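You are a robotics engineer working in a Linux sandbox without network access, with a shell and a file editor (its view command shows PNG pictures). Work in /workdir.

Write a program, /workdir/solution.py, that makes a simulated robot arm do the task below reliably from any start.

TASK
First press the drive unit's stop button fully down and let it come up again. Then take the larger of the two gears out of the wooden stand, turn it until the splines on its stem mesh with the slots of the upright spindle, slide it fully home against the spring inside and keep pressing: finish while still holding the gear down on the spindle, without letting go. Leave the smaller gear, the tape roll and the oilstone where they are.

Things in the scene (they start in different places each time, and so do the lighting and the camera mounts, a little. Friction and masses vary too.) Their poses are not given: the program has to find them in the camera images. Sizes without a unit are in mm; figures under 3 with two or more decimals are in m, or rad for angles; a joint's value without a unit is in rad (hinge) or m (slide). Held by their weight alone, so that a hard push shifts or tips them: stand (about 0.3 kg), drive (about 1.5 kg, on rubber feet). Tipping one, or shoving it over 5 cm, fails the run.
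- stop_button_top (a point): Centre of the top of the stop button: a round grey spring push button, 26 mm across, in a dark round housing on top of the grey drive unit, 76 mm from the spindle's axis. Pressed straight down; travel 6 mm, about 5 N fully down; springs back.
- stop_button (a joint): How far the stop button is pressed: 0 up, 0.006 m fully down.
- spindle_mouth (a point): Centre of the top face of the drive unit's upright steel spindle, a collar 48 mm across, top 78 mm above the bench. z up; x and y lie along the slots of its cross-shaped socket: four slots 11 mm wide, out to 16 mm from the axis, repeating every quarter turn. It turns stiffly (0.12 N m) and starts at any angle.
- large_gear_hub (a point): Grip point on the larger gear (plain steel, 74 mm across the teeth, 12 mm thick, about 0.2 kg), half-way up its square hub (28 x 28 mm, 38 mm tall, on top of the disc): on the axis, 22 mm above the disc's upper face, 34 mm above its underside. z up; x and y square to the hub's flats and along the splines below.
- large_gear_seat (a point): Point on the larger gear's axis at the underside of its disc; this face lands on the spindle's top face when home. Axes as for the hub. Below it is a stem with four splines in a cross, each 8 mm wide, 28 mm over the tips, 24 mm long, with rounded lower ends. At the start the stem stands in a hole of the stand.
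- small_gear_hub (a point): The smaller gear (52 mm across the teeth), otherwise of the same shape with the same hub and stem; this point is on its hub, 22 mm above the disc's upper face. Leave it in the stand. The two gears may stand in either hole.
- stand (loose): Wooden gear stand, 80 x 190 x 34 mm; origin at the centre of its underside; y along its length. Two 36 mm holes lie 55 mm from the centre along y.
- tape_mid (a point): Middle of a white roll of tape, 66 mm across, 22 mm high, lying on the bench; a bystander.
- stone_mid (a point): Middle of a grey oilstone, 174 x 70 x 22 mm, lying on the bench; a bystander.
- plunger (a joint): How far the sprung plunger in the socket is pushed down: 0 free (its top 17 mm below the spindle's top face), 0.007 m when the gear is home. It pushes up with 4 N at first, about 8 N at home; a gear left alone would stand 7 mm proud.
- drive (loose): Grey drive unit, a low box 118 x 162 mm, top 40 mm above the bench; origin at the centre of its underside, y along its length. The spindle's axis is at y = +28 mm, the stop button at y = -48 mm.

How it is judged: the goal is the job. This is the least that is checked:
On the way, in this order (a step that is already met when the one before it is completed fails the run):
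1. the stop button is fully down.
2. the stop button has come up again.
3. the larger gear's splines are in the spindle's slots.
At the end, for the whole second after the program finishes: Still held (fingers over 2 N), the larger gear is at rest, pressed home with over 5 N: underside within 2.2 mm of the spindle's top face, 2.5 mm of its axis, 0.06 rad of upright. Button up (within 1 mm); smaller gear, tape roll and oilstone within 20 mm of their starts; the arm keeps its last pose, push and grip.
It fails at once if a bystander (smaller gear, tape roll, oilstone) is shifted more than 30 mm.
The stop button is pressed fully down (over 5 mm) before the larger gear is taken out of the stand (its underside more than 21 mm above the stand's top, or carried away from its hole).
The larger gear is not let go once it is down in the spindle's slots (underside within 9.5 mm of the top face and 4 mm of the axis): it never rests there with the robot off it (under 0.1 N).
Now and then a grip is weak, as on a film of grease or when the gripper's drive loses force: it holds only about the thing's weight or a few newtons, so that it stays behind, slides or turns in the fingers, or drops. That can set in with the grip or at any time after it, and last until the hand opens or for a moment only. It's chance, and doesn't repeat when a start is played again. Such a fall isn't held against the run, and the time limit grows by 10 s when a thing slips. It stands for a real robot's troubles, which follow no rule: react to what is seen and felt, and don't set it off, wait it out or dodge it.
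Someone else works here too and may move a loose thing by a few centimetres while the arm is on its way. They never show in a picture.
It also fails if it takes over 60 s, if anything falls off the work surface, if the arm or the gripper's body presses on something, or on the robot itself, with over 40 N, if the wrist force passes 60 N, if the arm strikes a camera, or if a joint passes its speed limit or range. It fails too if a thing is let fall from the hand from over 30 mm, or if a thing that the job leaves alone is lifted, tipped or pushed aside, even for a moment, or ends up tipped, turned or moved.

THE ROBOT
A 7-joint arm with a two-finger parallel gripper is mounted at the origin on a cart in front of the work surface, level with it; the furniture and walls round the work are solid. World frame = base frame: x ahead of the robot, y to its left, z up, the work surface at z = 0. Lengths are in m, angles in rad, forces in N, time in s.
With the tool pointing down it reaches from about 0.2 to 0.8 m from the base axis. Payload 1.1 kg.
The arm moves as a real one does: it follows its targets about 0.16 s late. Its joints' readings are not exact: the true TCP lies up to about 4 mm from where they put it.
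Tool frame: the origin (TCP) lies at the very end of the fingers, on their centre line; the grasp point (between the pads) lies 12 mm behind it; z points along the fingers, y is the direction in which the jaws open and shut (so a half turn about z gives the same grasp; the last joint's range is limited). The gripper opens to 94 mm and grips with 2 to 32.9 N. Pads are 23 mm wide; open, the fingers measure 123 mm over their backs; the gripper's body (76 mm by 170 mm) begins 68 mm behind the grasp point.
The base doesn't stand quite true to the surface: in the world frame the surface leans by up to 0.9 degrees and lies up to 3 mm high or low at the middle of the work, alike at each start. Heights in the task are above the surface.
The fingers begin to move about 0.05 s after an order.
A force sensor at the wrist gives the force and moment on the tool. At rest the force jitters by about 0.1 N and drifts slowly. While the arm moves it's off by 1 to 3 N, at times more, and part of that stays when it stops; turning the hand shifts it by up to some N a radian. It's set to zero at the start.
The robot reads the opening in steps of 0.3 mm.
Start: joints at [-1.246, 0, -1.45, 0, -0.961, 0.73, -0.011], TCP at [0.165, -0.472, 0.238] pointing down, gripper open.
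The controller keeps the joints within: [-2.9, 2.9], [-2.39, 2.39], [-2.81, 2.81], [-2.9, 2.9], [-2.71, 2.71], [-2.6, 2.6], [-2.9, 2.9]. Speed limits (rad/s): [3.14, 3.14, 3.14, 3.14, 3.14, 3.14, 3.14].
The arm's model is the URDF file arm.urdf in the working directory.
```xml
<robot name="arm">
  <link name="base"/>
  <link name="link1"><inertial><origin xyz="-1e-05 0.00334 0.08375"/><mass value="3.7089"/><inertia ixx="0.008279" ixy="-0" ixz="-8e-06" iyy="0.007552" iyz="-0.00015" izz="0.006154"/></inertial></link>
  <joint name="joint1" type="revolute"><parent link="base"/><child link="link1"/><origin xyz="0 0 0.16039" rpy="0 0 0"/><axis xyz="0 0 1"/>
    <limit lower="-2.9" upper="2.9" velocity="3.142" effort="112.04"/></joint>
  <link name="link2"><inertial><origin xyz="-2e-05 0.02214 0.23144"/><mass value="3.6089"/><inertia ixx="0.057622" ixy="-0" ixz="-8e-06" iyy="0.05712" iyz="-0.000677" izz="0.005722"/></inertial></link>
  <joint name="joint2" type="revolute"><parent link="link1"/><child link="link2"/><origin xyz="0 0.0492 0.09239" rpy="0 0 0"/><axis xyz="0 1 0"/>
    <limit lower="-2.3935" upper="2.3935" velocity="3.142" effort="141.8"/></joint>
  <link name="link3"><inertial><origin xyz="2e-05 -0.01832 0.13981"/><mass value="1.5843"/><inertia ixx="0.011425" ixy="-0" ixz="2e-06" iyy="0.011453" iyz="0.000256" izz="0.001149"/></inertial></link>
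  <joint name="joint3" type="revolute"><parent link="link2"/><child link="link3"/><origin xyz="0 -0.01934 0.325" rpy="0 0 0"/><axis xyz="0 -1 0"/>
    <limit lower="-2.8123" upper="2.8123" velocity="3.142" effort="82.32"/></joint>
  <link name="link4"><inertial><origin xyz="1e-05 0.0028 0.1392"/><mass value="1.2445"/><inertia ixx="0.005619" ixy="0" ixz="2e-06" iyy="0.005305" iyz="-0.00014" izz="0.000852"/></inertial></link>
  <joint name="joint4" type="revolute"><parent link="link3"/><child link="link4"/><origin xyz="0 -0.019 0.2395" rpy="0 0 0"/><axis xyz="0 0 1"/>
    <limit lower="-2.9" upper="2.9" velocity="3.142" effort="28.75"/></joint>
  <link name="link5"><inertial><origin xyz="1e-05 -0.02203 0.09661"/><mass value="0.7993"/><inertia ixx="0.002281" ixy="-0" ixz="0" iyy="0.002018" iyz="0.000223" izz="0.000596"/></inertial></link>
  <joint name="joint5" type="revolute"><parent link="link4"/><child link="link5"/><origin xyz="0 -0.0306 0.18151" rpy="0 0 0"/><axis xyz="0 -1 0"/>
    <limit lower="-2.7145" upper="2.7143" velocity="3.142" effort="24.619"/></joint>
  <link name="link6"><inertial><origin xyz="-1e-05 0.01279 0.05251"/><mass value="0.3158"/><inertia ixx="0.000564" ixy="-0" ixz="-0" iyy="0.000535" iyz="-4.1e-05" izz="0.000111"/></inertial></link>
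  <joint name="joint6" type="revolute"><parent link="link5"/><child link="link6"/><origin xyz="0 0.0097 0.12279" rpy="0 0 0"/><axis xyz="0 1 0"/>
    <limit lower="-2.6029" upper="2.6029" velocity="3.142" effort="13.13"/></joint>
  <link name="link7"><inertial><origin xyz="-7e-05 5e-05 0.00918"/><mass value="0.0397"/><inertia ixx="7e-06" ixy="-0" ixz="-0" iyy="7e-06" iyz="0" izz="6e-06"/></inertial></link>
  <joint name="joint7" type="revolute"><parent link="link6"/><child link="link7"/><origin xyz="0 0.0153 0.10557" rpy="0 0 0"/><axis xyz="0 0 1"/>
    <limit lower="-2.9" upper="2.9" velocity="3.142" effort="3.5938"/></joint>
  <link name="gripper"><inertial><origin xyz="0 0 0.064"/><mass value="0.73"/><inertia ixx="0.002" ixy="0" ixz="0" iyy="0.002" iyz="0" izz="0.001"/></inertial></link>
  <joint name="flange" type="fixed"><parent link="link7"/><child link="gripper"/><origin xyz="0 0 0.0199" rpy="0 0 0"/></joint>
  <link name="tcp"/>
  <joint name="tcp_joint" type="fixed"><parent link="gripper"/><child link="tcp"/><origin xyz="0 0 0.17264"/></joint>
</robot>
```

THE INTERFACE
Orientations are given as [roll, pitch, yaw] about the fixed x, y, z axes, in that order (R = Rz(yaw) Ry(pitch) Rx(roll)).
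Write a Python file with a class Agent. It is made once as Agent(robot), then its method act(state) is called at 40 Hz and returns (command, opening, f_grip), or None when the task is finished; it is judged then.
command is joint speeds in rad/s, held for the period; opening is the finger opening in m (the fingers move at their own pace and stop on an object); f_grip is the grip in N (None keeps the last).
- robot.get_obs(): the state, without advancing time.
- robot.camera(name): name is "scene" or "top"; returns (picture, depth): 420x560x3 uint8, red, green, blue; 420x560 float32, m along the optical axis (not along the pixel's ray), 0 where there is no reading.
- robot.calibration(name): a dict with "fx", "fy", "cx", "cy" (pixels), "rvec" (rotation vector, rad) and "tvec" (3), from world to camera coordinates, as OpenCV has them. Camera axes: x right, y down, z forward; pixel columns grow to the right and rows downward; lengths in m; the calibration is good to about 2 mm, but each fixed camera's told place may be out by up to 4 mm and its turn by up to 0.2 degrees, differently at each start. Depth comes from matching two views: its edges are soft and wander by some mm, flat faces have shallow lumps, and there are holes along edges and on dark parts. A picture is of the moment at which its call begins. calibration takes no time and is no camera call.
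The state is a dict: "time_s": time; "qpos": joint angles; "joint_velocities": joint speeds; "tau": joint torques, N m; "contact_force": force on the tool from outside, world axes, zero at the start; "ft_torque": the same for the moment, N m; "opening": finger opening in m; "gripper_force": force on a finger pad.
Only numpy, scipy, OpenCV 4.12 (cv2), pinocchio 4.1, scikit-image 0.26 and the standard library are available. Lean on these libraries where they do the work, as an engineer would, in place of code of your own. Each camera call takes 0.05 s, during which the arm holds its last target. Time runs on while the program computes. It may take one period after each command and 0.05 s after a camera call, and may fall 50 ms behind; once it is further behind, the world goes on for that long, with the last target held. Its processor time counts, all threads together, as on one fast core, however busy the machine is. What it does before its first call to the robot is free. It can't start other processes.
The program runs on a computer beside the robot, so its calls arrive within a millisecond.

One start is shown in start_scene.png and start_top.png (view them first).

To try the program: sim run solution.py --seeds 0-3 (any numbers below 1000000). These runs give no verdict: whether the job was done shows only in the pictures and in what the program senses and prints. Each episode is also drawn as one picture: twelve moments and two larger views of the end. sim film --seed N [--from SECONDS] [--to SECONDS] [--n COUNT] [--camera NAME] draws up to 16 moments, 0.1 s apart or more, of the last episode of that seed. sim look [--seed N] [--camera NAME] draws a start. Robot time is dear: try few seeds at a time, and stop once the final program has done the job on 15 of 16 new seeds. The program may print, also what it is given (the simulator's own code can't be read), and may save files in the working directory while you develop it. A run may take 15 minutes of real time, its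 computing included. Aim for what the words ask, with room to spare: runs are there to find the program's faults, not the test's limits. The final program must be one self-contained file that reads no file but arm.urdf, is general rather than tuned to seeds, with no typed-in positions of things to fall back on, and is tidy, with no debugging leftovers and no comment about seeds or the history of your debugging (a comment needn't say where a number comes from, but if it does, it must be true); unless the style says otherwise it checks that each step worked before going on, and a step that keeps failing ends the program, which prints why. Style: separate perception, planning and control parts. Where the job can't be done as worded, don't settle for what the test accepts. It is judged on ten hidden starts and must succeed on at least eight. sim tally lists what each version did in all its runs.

View /workdir/start_scene.png

View /workdir/start_top.png

```bash
cd /workdir; ls -la; cat arm.urdf | head -50; sim --help; nproc; python -V
```

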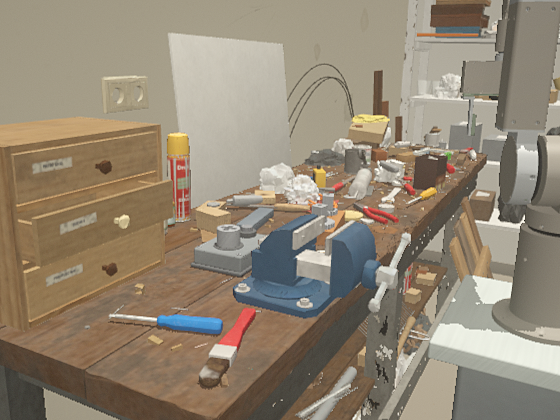

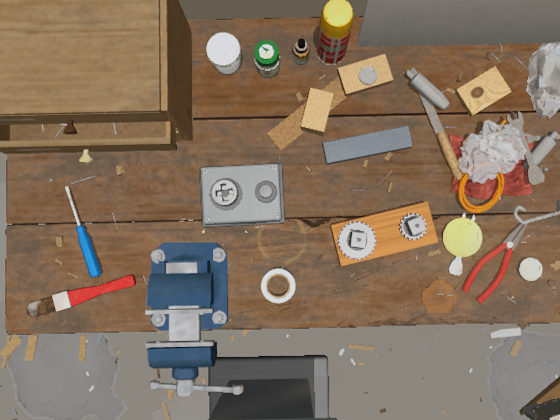

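```text
total 680
drwxr-xr-x  3 agent agent   4096 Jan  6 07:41 .
drwxr-xr-x 23 root  root    4096 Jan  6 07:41 ..
-rw-r--r--  1 agent agent   3451 Jan  1  1970 arm.urdf
drwxr-xr-x  2 agent agent   4096 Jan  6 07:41 pics
-rw-r--r--  1 agent agent 360993 Jan  1  1970 start_scene.png
-rw-r--r--  1 agent agent 311713 Jan  1  1970 start_top.png
<robot name="arm">
  <link name="base"/>
  <link name="link1"><inertial><origin xyz="-1e-05 0.00334 0.08375"/><mass value="3.7089"/><inertia ixx="0.008279" ixy="-0" ixz="-8e-06" iyy="0.007552" iyz="-0.00015" izz="0.006154"/></inertial></link>
  <joint name="joint1" type="revolute"><parent link="base"/><child link="link1"/><origin xyz="0 0 0.16039" rpy="0 0 0"/><axis xyz="0 0 1"/>
    <limit lower="-2.9" upper="2.9" velocity="3.142" effort="112.04"/></joint>
  <link name="link2"><inertial><origin xyz="-2e-05 0.02214 0.23144"/><mass value="3.6089"/><inertia ixx="0.057622" ixy="-0" ixz="-8e-06" iyy="0.05712" iyz="-0.000677" izz="0.005722"/></inertial></link>
  <joint name="joint2" type="revolute"><parent link="link1"/><child link="link2"/><origin xyz="0 0.0492 0.09239" rpy="0 0 0"/><axis xyz="0 1 0"/>
    <limit lower="-2.3935" upper="2.3935" velocity="3.142" effort="141.8"/></joint>
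  <link name="link3"><inertial><origin xyz="2e-05 -0.01832 0.13981"/><mass value="1.5843"/><inertia ixx="0.011425" ixy="-0" ixz="2e-06" iyy="0.011453" iyz="0.000256" izz="0.001149"/></inertial></link>
  <joint name="joint3" type="revolute"><parent link="link2"/><child link="link3"/><origin xyz="0 -0.01934 0.325" rpy="0 0 0"/><axis xyz="0 -1 0"/>
    <limit lower="-2.8123" upper="2.8123" velocity="3.142" effort="82.32"/></joint>
  <link name="link4"><inertial><origin xyz="1e-05 0.0028 0.1392"/><mass value="1.2445"/><inertia ixx="0.005619" ixy="0" ixz="2e-06" iyy="0.005305" iyz="-0.00014" izz="0.000852"/></inertial></link>
  <joint name="joint4" type="revolute"><parent link="link3"/><child link="link4"/><origin xyz="0 -0.019 0.2395" rpy="0 0 0"/><axis xyz="0 0 1"/>
    <limit lower="-2.9" upper="2.9" velocity="3.142" effort="28.75"/></joint>
  <link name="link5"><inertial><origin xyz="1e-05 -0.02203 0.09661"/><mass value="0.7993"/><inertia ixx="0.002281" ixy="-0" ixz="0" iyy="0.002018" iyz="0.000223" izz="0.000596"/></inertial></link>
  <joint name="joint5" type="revolute"><parent link="link4"/><child link="link5"/><origin xyz="0 -0.0306 0.18151" rpy="0 0 0"/><axis xyz="0 -1 0"/>
    <limit lower="-2.7145" upper="2.7143" velocity="3.142" effort="24.619"/></joint>
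  <link name="link6"><inertial><origin xyz="-1e-05 0.01279 0.05251"/><mass value="0.3158"/><inertia ixx="0.000564" ixy="-0" ixz="-0" iyy="0.000535" iyz="-4.1e-05" izz="0.000111"/></inertial></link>
  <joint name="joint6" type="revolute"><parent link="link5"/><child link="link6"/><origin xyz="0 0.0097 0.12279" rpy="0 0 0"/><axis xyz="0 1 0"/>
    <limit lower="-2.6029" upper="2.6029" velocity="3.142" effort="13.13"/></joint>
  <link name="link7"><inertial><origin xyz="-7e-05 5e-05 0.00918"/><mass value="0.0397"/><inertia ixx="7e-06" ixy="-0" ixz="-0" iyy="7e-06" iyz="0" izz="6e-06"/></inertial></link>
  <joint name="joint7" type="revolute"><parent link="link6"/><child link="link7"/><origin xyz="0 0.0153 0.10557" rpy="0 0 0"/><axis xyz="0 0 1"/>
    <limit lower="-2.9" upper="2.9" velocity="3.142" effort="3.5938"/></joint>
  <link name="gripper"><inertial><origin xyz="0 0 0.064"/><mass value="0.73"/><inertia ixx="0.002" ixy="0" ixz="0" iyy="0.002" iyz="0" izz="0.001"/></inertial></link>
  <joint name="flange" type="fixed"><parent link="link7"/><child link="gripper"/><origin xyz="0 0 0.0199" rpy="0 0 0"/></joint>
  <link name="tcp"/>
  <joint name="tcp_joint" type="fixed"><parent link="gripper"/><child link="tcp"/><origin xyz="0 0 0.17264"/></joint>
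</robot>usage: sim [-h] {run,look,film,tally} ...

positional arguments:
  {run,look,film,tally}

options:
  -h, --help            show this help message and exit
4
Python 3.13.15
```

```bash
cd /workdir; sim run --help; sim look --help; sim film --help; sim tally; ls pics
mkdir -p dev data
cat > dev/grab.py <<'E'
import numpy as np, pickle, time, os, glob
class Agent:
    def __init__(s, robot):
        s.r=robot
        d={'obs':robot.get_obs()}
        for n in ('top','scene'):
            d[n+'_cal']=robot.calibration(n)
            d[n]=[robot.camera(n) for _ in range(4 if n=='top' else 2)]
        k=len(glob.glob('/workdir/data/g*.pkl'))
        pickle.dump(d,open('/workdir/data/g%d_%d.pkl'%(k,os.getpid()),'wb'))
        print(k,os.getpid(),d['obs'],d['top_cal'],d['scene_cal'])
    def act(s,st): return None
E
sim run dev/grab.py --seeds 0-1; ls data
```

```text
usage: sim run [-h] [--seeds SEEDS] [--film] program

positional arguments:
  program

options:
  -h, --help     show this help message and exit
  --seeds SEEDS
  --film
usage: sim look [-h] [--seed SEED] [--camera CAMERA]

options:
  -h, --help       show this help message and exit
  --seed SEED
  --camera CAMERA
usage: sim film [-h] [--seed SEED] [--from START] [--to STOP] [--n N]
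                [--camera CAMERA]

options:
  -h, --help       show this help message and exit
  --seed SEED
  --from START
  --to STOP
  --n N
  --camera CAMERA
no runs yet
seed 0: ran (1.6 s)
  peaks (forces smoothed over 0.04 s; joint_speed as a share of its limit): {'wrist_N': 0.02, 'joint_speed': 0.0}
  printed:
    1 911 {'time_s': 0.0, 'qpos': array([-1.24549710e+00,  9.71408979e-04, -1.45151903e+00,  1.00609476e-04,
           -9.61324835e-01,  7.29592317e-01, -1.04902328e-02]), 'joint_velocities': array([-0.00211748, -0.00086718, -0.00215058, -0.00050372,  0.00187202,
            0.0036715 ,  0.00044786]), 'tau': array([-1.92232898e-01, -1.55140450e+01,  1.58015308e+01, -4.78681915e-01,
            1.37111727e+00, -1.32223711e-02,  1.47556805e-02]), 'contact_force': array([0., 0., 0.]), 'ft_torque': array([-0.00150987, -0.00097664, -0.00227108]), 'gripper_force': 0.0, 'opening': 0.09387} {'fx': 708.9807205035629, 'fy': 708.9807205035629, 'cx': 291.7756241708795, 'cy': 212.22676890808512, 'rvec': array([ 2.17949634, -2.17138834,  0.07659441]), 'tvec': array([-0.06092954,  0.55876438,  1.34796575])} {'fx': 553.2441872796103, 'fy': 553.2441872796103, 'cx': 272.2735653521707, 'cy': 209.1526689951382, 'rvec': array([ 0.49088314, -2.25101675,  1.66519561]), 'tvec': array([0.43220674, 0.14317312, 0.90441267])}
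seed 1: ran (1.6 s)
  peaks (forces smoothed over 0.04 s; joint_speed as a share of its limit): {'wrist_N': 0.02, 'joint_speed': 0.0}
  printed:
    0 914 {'time_s': 0.0, 'qpos': array([-1.24549078e+00,  9.77200899e-04, -1.45152785e+00,  9.43186645e-05,
           -9.61323049e-01,  7.29609033e-01, -1.05027247e-02]), 'joint_velocities': array([-0.00181786, -0.00010624,  0.00175862,  0.00126885,  0.00212922,
            0.00211621,  0.00103488]), 'tau': array([-1.90098910e-01, -1.54981661e+01,  1.58091644e+01, -4.59779865e-01,
            1.38526199e+00, -7.12376214e-03,  1.45070597e-02]), 'contact_force': array([0., 0., 0.]), 'ft_torque': array([ 0.00224112, -0.00512759,  0.00151705]), 'gripper_force': 0.0, 'opening': 0.09387} {'fx': 708.9807205035629, 'fy': 708.9807205035629, 'cx': 291.7756241708795, 'cy': 212.22676890808512, 'rvec': array([ 2.16955106, -2.21231543,  0.05613507]), 'tvec': array([-0.06869179,  0.52893068,  1.3579131 ])} {'fx': 553.2441872796103, 'fy': 553.2441872796103, 'cx': 272.2735653521707, 'cy': 209.1526689951382, 'rvec': array([ 0.54600647, -2.24345931,  1.65521227]), 'tvec': array([0.47274372, 0.15081214, 0.90378335])}
2 run
g0_914.pkl
g1_911.pkl
```

```bash
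cd /workdir; rm data/*; sed -i "s/print(k,os.getpid(),.*/print('g%d_%d'%(k,os.getpid()))/" dev/grab.py; sim run dev/grab.py --seeds 0-15 > dev/grab.log; python - <<'E'
import re,os
t=open('dev/grab.log').read()
for s,n in re.findall(r'seed (\d+):.*?(g\d+_\d+)',t,re.S): os.rename(f'data/{n}.pkl',f'data/s{int(s)}.pkl')
import pickle,cv2,numpy as np
ims=[pickle.load(open(f'data/s{i}.pkl','rb')) for i in range(16)]
for k in range(2):
  cv2.imwrite(f'pics/m{k}.png',np.vstack([np.hstack([ims[k*8+r*3+c]['top'][0][0] if k*8+r*3+c<16 else ims[0]['scene'][0][0] for c in range(3)]) for r in range(3)])[...,::-1])
E
ls data pics
```

View /workdir/pics/m0.png

View /workdir/pics/m1.png

```text
data:
s0.pkl
s1.pkl
s10.pkl
s11.pkl
s12.pkl
s13.pkl
s14.pkl
s15.pkl
s2.pkl
s3.pkl
s4.pkl
s5.pkl
s6.pkl
s7.pkl
s8.pkl
s9.pkl

pics:
m0.png
m1.png
```

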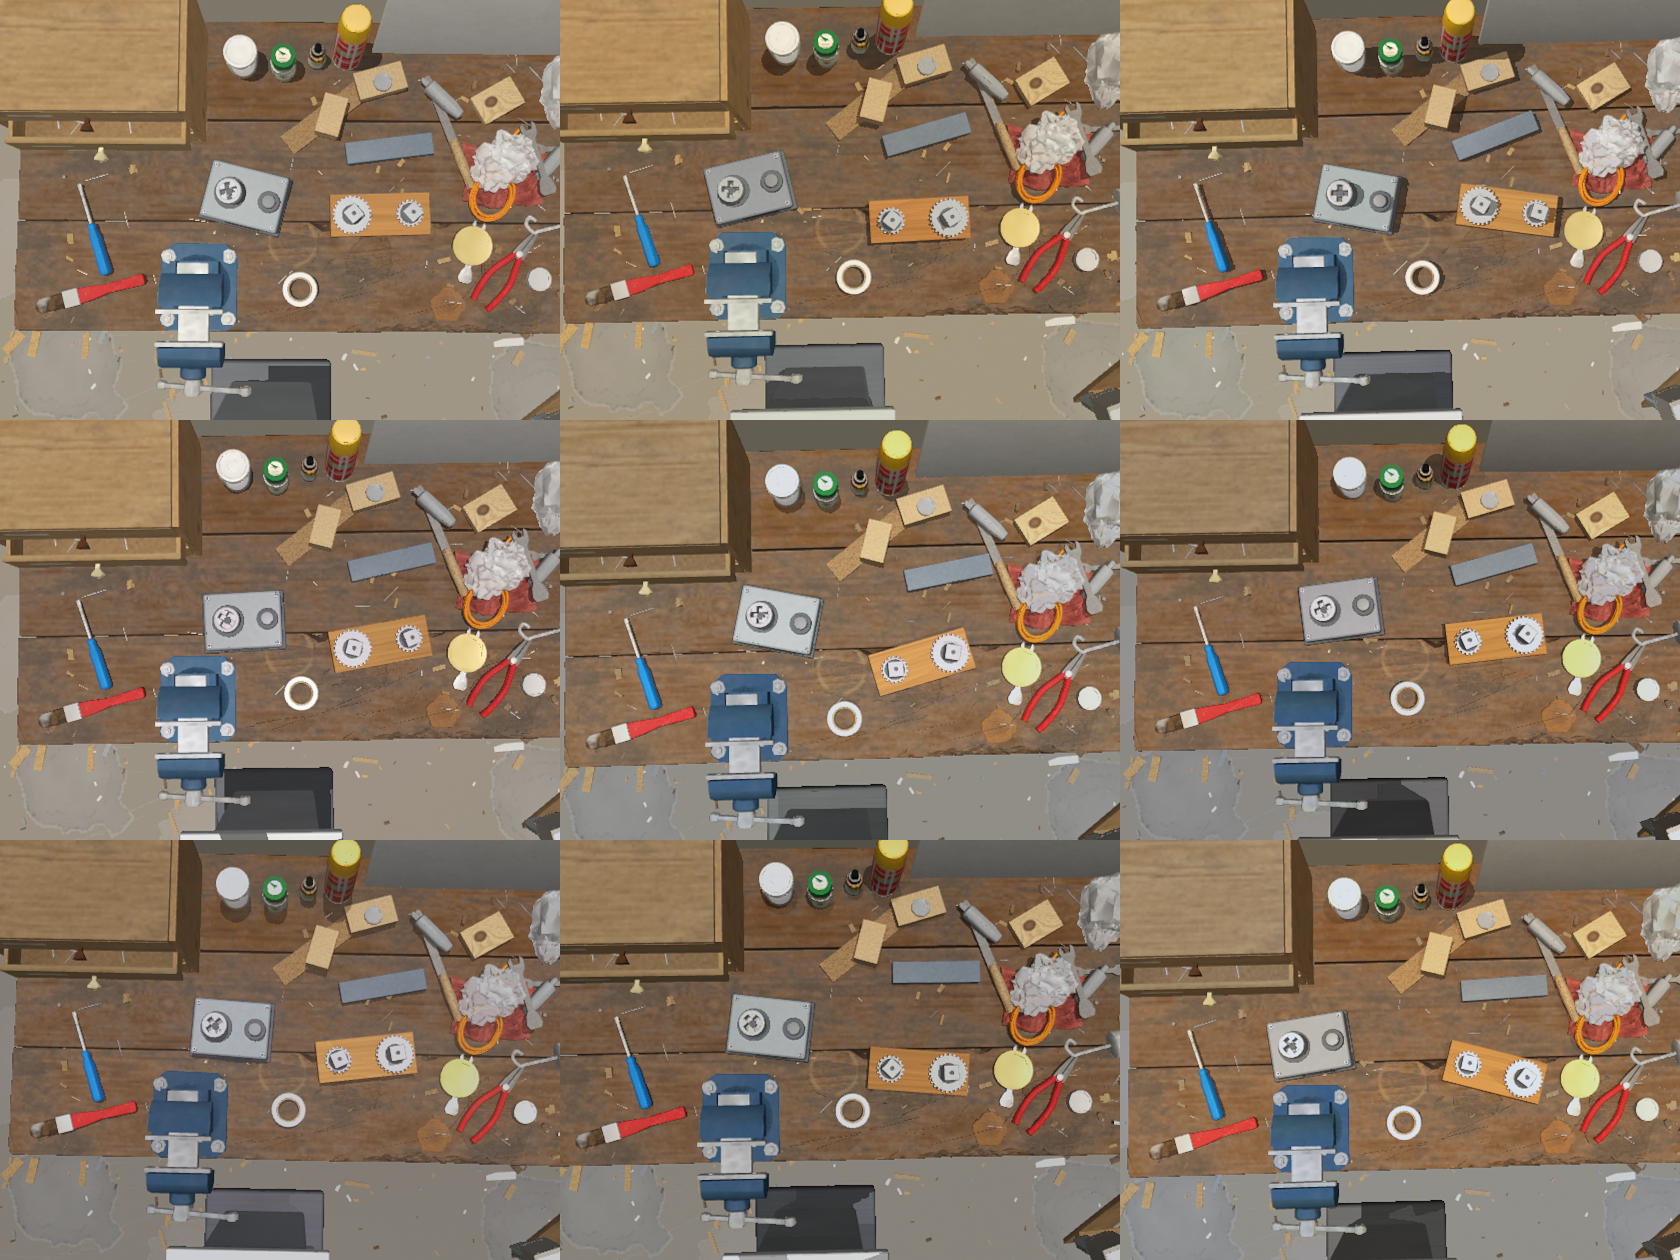

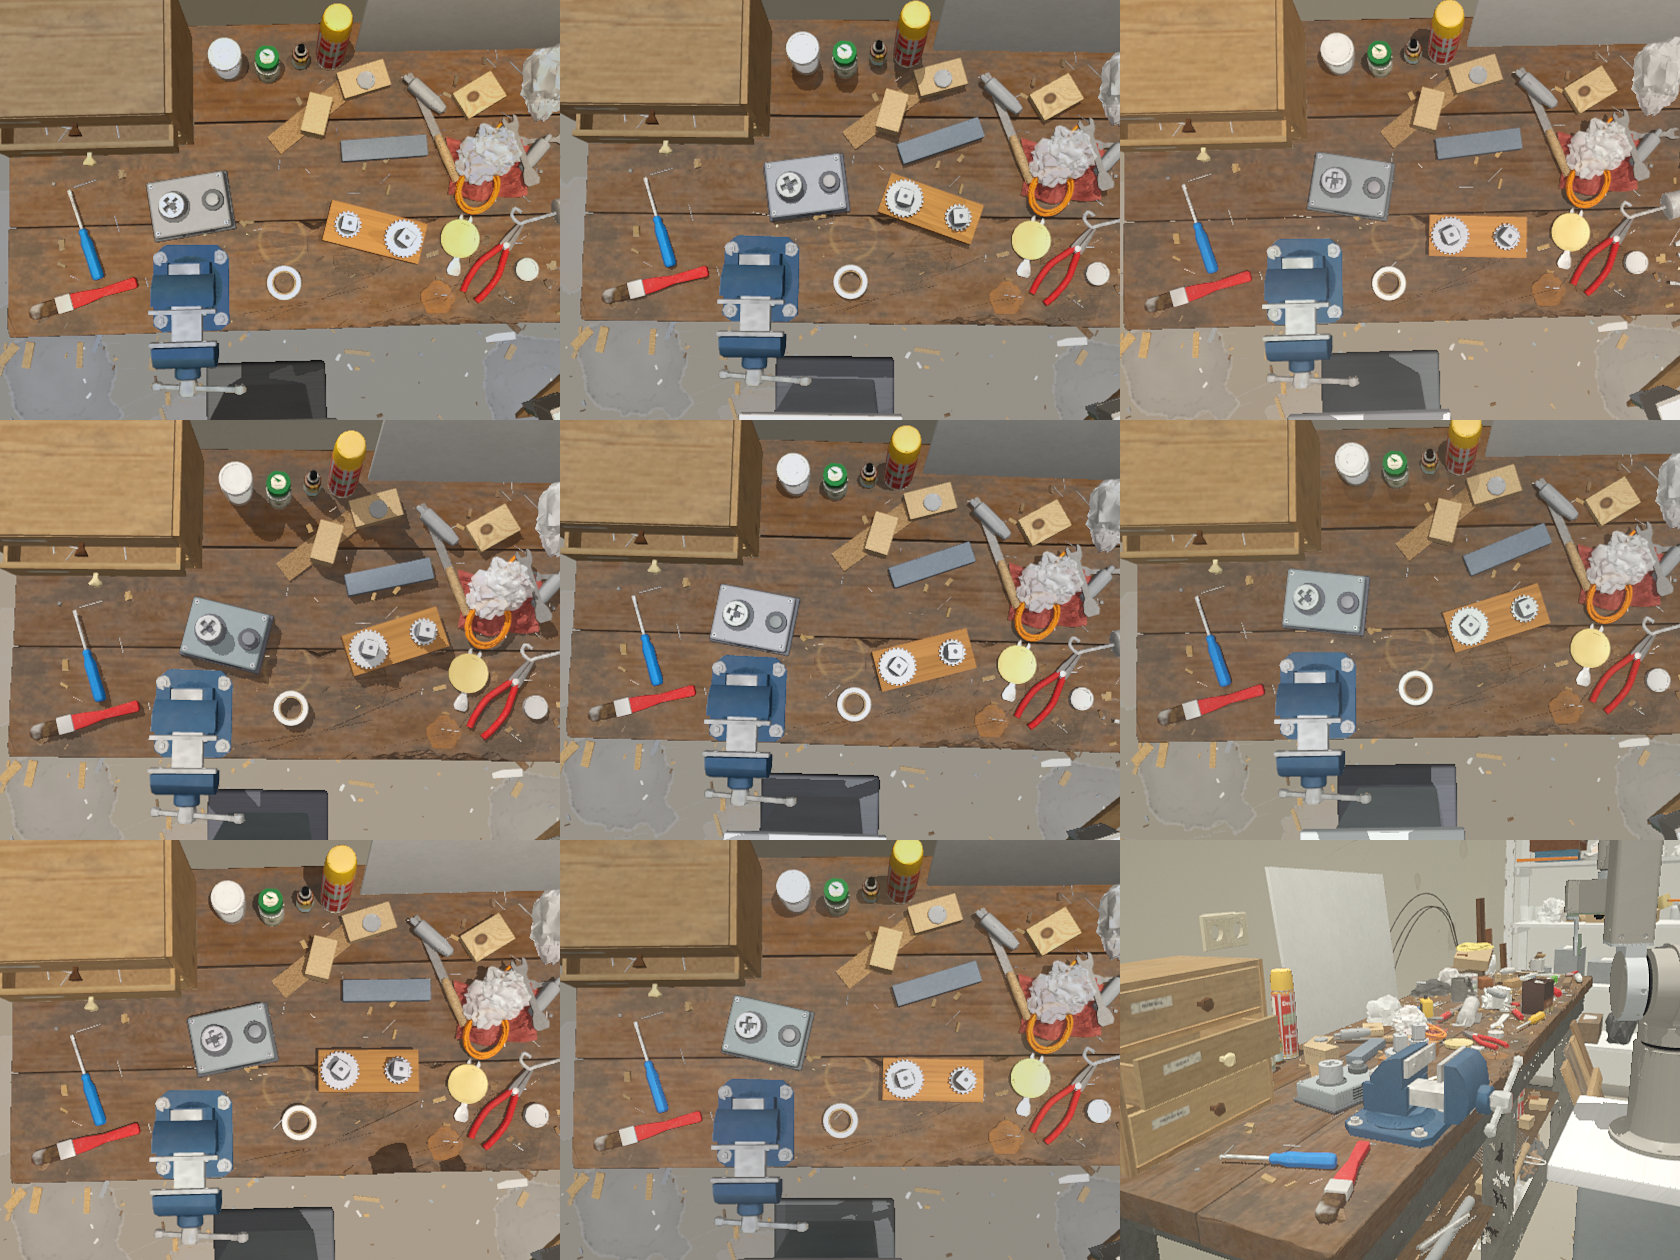

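```bash
cd /workdir; cat > dev/util.py <<'E'
import pickle,cv2,numpy as np
def load(i): return pickle.load(open(f'/workdir/data/s{i}.pkl','rb'))
def cloud(d,c):
    R=cv2.Rodrigues(np.array(c['rvec']))[0]; v,u=np.mgrid[:420,:560]
    p=np.stack([(u-c['cx'])/c['fx']*d,(v-c['cy'])/c['fy']*d,d],-1)
    return (p-c['tvec'])@R
E
python - <<'E'
import sys; sys.path.insert(0,'dev')
from util import *
rows=[]
for i in (0,2,11):
    D=load(i); c=D['top_cal']; R=cv2.Rodrigues(c['rvec'])[0]; print(-R.T@c['tvec'])
    c2=D['scene_cal']; R=cv2.Rodrigues(c2['rvec'])[0]; print(-R.T@c2['tvec'])
    im,d=D['top'][0]
    ds=np.array([x[1] for x in D['top']]); ok=(ds>0).all(0); print('temporal',np.median(ds.std(0)[ok]),ok.mean(),(d>0).mean(), np.array([x[0] for x in D['top']]).astype(float).std(0).mean())
    z=cloud(d,c)[...,2]
    h=cv2.applyColorMap(np.clip((z+.01)/.11*255,0,255).astype('u1'),cv2.COLORMAP_TURBO); h[d==0]=0
    s=np.s_[150:265,170:460]
    rows+= [cv2.resize(x[s],None,fx=3,fy=3,interpolation=cv2.INTER_NEAREST) for x in (im[...,::-1],h)]
cv2.imwrite('pics/a.png',np.vstack([np.hstack(rows[2*k:2*k+2]) for k in range(3)]))
D=load(0)
o=[]
for n,lo,hi in (('top',-.02,.3),('scene',-.02,.3)):
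  d=D[n][0][1];z=cloud(d,D[n+'_cal'])[...,2]
  h=cv2.applyColorMap(np.clip((z-lo)/(hi-lo)*255,0,255).astype('u1'),cv2.COLORMAP_TURBO); h[d==0]=0; o.append(h)
cv2.imwrite('pics/b.png',np.hstack(o))
E
```

View /workdir/pics/a.png

View /workdir/pics/b.png

```text
[ 0.44881487 -0.07292566  1.38787203]
[0.01162879 0.92583194 0.40983348]
temporal 0.003071801 0.8813520408163266 0.9286139455782313 0.3836564593643943
[ 0.43543735 -0.09121673  1.41131498]
[0.00753945 0.92379644 0.42036027]
temporal 0.003168679 0.879812925170068 0.9264455782312925 0.38217557514035805
[ 0.42868072 -0.08669485  1.38180128]
[-8.42744357e-04  9.48769817e-01  4.32471073e-01]
temporal 0.0030575434 0.8846471088435374 0.9291071428571429 0.39222146742374403
```

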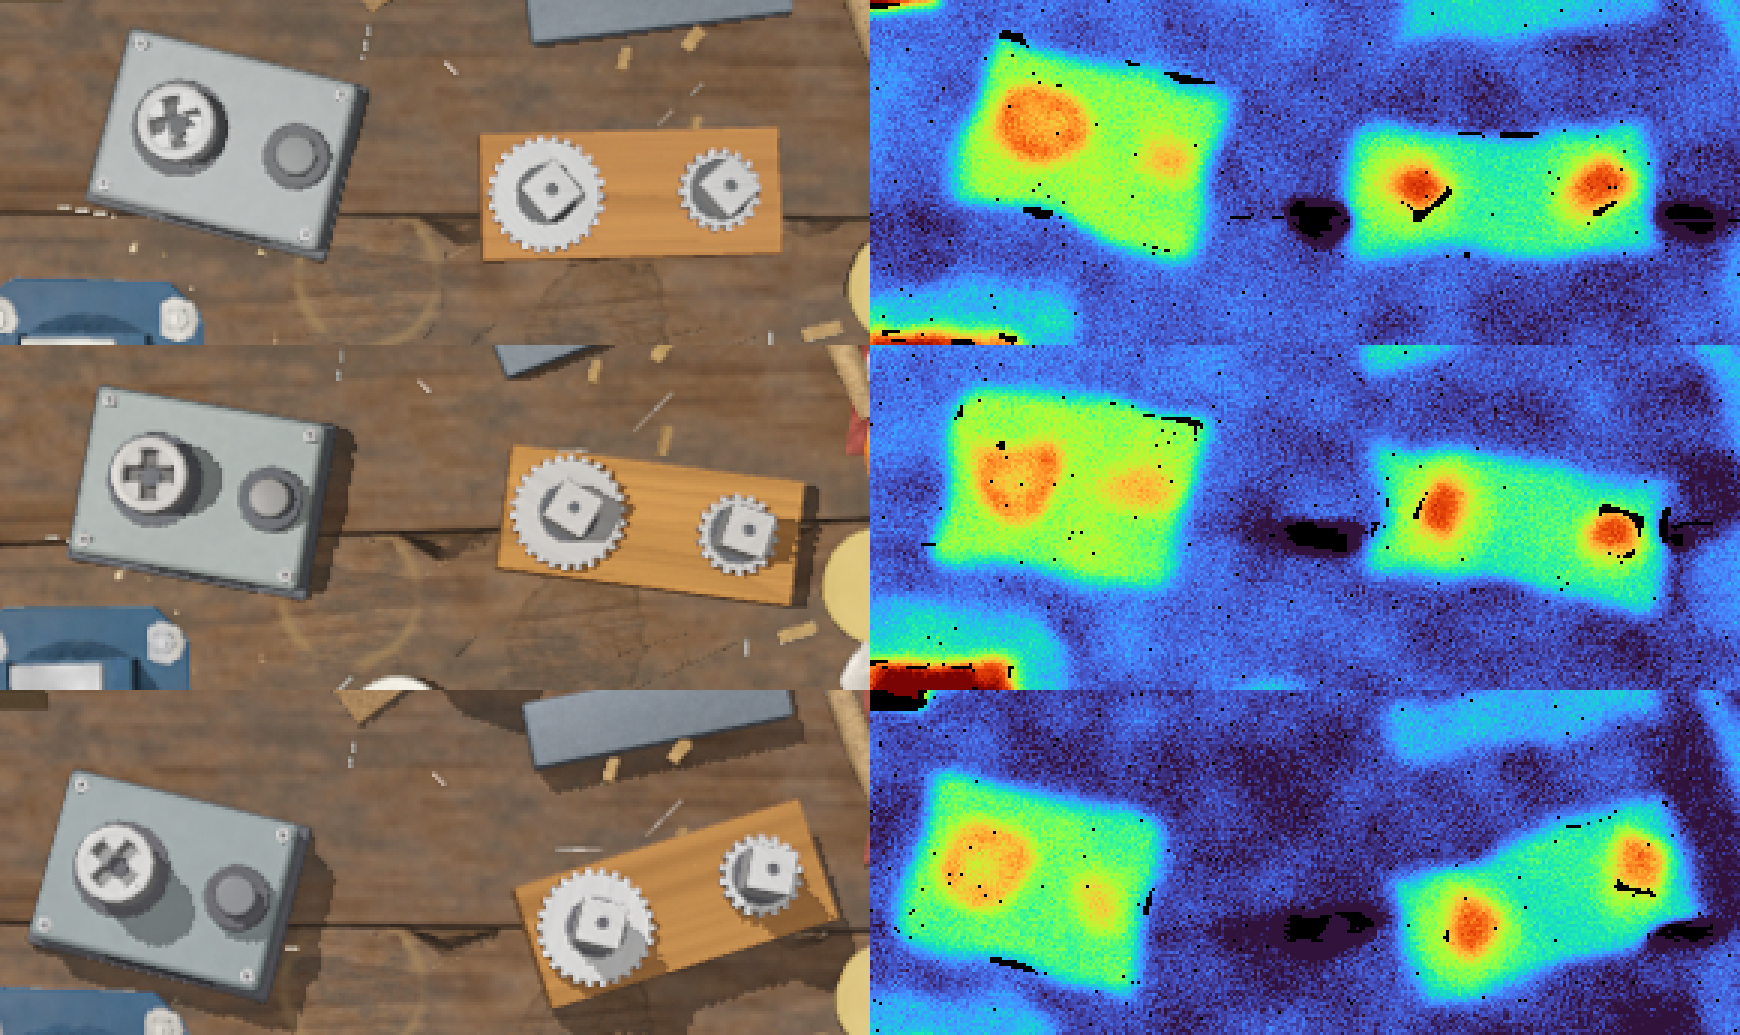

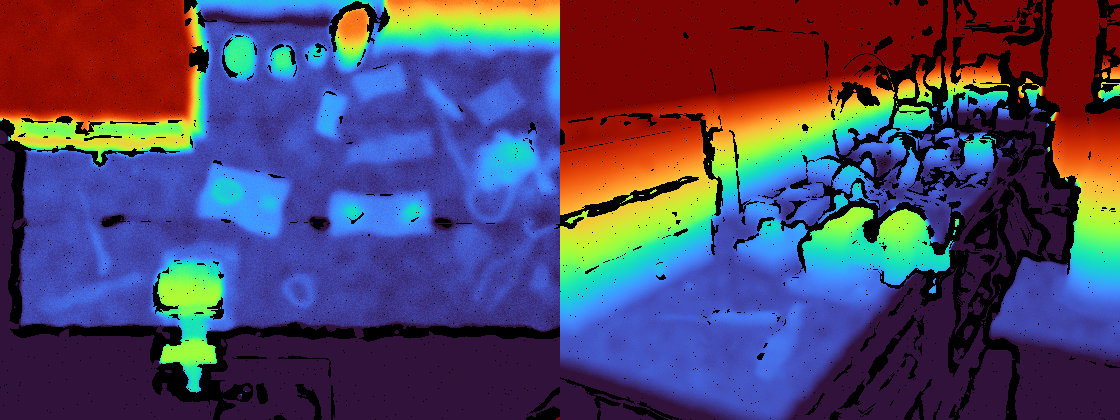

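```bash
cd /workdir; cat > dev/percep0.py <<'E'
import sys; sys.path.insert(0,'/workdir/dev')
from util import *
from scipy import ndimage as ndi
def plane(P,ok):
    m=ok&(abs(P[...,2])<.025)&(np.hypot(P[...,0],P[...,1])<.85)
    p=P[m][::7]; A=np.c_[p[:,:2],np.ones(len(p))]; w=np.ones(len(p),bool)
    for t in (.012,.008,.005,.005,.005):
        c=np.linalg.lstsq(A[w],p[w,2],rcond=None)[0]; w=abs(A@c-p[:,2])<t
    return c
def ortho(im,c,pl,xy,h,half,res):
    g=np.arange(-half,half+1e-9,res); X,Y=np.meshgrid(xy[0]-g,xy[1]-g,indexing='ij')
    P=np.stack([X,Y,pl[0]*X+pl[1]*Y+pl[2]+h],-1); R=cv2.Rodrigues(c['rvec'])[0]; q=P@R.T+c['tvec']
    return cv2.remap(im,(q[...,0]/q[...,2]*c['fx']+c['cx']).astype('f4'),(q[...,1]/q[...,2]*c['fy']+c['cy']).astype('f4'),cv2.INTER_CUBIC)
if __name__=='__main__':
  T=[]
  for i in range(16):
    D=load(i); c=D['top_cal']; ds=np.array([x[1] for x in D['top']]); n=(ds>0).sum(0); d=ds.sum(0)/np.maximum(n,1); im=D['top'][0][0]
    P=cloud(d,c); pl=plane(P,n>0); H=P[...,2]-P[...,:2]@pl[:2]-pl[2]; H[n==0]=0
    print(i,np.degrees(pl[:2]).round(2),(pl@[.55,0,1]*1e3).round(1),end=' ')
    m=(ndi.gaussian_filter(H,1.5)>.06)&(P[...,0]>.44)&(P[...,0]<.64)&(P[...,1]>-.28)&(P[...,1]<.22)
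    l,k=ndi.label(m); t=[]
    for j in range(1,k+1):
        if (l==j).sum()>60:
            p=P[l==j].mean(0); print(p[:2].round(3),round(np.percentile(H[l==j],90)*1e3),end=' ')
            t.append((p[1],ortho(im,c,pl,p,.082,.05,.0005)))
    print()
    t.sort(key=lambda a:-a[0]); t=[a[1] for a in t]; t=[t[0],t[-2],t[-1]]
    T.append(np.hstack(t))
  T+=T[:2]
  cv2.imwrite('pics/a.png',np.vstack([np.hstack(T[k*3:k*3+3]) for k in range(6)])[...,::-1])
E
python dev/percep0.py
```

View /workdir/pics/a.png

```text
0 [0.32 0.53] 1.9 [0.596 0.064] 70 [ 0.555 -0.173] 80 [ 0.555 -0.275] 78 [0.452 0.12 ] 108 
1 [0.2 0.8] 4.2 [0.57  0.141] 71 [ 0.51  -0.263] 80 [ 0.509 -0.151] 81 [0.448 0.118] 102 
2 [0.48 0.7 ] 2.7 [0.577 0.065] 69 [ 0.55  -0.203] 81 [0.451 0.117] 110 
3 [0.23 0.46] 3.4 [0.562 0.05 ] 68 [ 0.507 -0.182] 82 [0.449 0.115] 104 
4 [0.02 0.56] 2.3 [0.601 0.094] 72 [ 0.517 -0.267] 82 [ 0.49  -0.156] 80 [0.446 0.125] 99 
5 [0.27 0.64] -11.4 [0.593 0.096] 68 [ 0.529 -0.184] 82 [0.447 0.123] 105 
6 [0.28 0.51] 1.7 [0.584 0.068] 71 [ 0.537 -0.273] 82 [ 0.522 -0.171] 83 [0.449 0.113] 107 
7 [0.51 0.58] -2.5 [0.589 0.093] 70 [ 0.501 -0.165] 84 [ 0.489 -0.271] 83 [0.449 0.122] 105 
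8 [0.23 0.68] 10.2 [0.565 0.142] 71 [ 0.525 -0.182] 83 [0.45  0.116] 105 
9 [0.34 0.64] 4.4 [0.599 0.064] 70 [ 0.575 -0.159] 84 [ 0.538 -0.259] 83 [0.451 0.118] 109 
10 [0.28 0.79] -0.5 [0.602 0.054] 71 [ 0.494 -0.167] 80 [ 0.486 -0.272] 82 [0.451 0.119] 105 
11 [0.2  0.56] -3.0 [0.567 0.087] 68 [ 0.53  -0.217] 84 [0.447 0.122] 106 
12 [0.33 0.71] -1.4 [0.576 0.143] 72 [0.56 0.07] 65 [ 0.515 -0.271] 83 [ 0.481 -0.164] 81 [0.449 0.125] 104 
13 [0.41 0.51] 4.4 [0.602 0.128] 69 [ 0.572 -0.27 ] 81 [ 0.544 -0.176] 79 [0.45  0.119] 106 
14 [0.23 0.5 ] 18.4 [0.583 0.073] 72 [ 0.522 -0.155] 82 [ 0.522 -0.264] 79 [0.447 0.131] 99 
15 [0.19 0.69] -6.7 [0.591 0.128] 72 [0.574 0.057] 66 [ 0.494 -0.163] 82 [ 0.488 -0.27 ] 79 [0.448 0.122] 105
```

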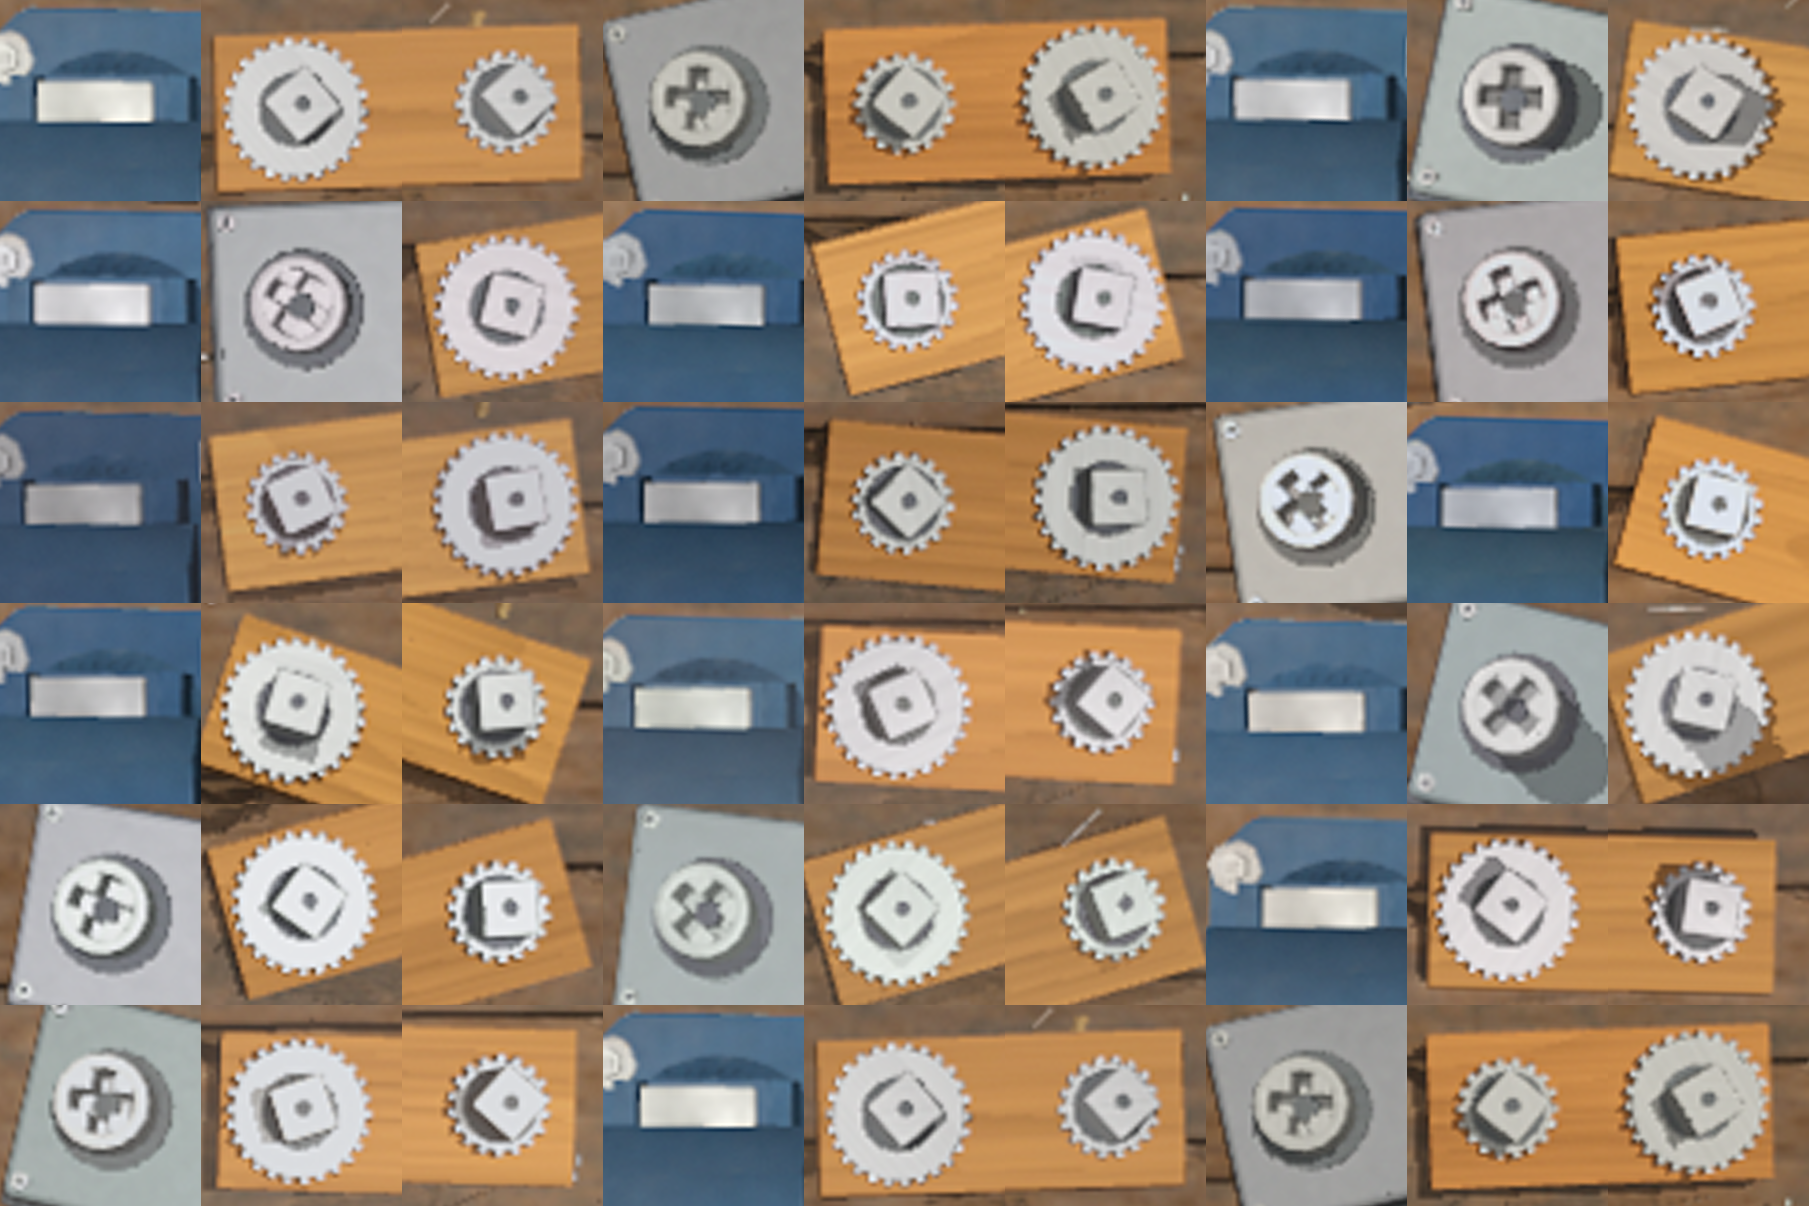

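```bash
cd /workdir; cat > dev/p1.py <<'E'
import sys,time; sys.path.insert(0,'/workdir/dev')
from util import *
from percep0 import *
out=[]
for i in (0,1,6,8,11,13):
    D=load(i); c=D['top_cal']; im=cv2.GaussianBlur(D['top'][0][0],(0,0),.5).astype('f4')+1
    s=im.sum(-1); 
    warm=(im[...,0]-im[...,2])/s
    out.append(np.vstack([cv2.applyColorMap(np.clip((warm+.1)/.6*255,0,255).astype('u1'),cv2.COLORMAP_TURBO)[120:300,120:480],D['top'][0][0][120:300,120:480,::-1]]))
cv2.imwrite('pics/a.png',cv2.resize(np.vstack([np.hstack(out[:3]),np.hstack(out[3:])]),None,fx=1.6,fy=1.6))
D=load(0); c=D['top_cal']; d=D['top'][0][1]; P=cloud(d,c)
m=(P[...,2]>.09)&(d>0)&(P[...,0]<.5)&(P[...,1]>0)&(P[...,1]<.3); print('vise',P[m].min(0),P[m].max(0),np.percentile(P[m][:,2],[50,90,99]))
m=(P[...,2]>.1)&(d>0)&(P[...,0]>.6)&(P[...,1]>0.12); print('chest',np.percentile(P[m],[.5,50,99.5],axis=0))
E
python dev/p1.py
```

View /workdir/pics/a.png

```text
vise [0.23333139 0.06631268 0.09000145] [0.45974099 0.18381903 0.15240236] [0.13044594 0.14328369 0.14860778]
chest [[0.66133581 0.12156291 0.11656273]
 [0.75853864 0.26282508 0.28985988]
 [0.87511167 0.4216539  0.29778208]]
```

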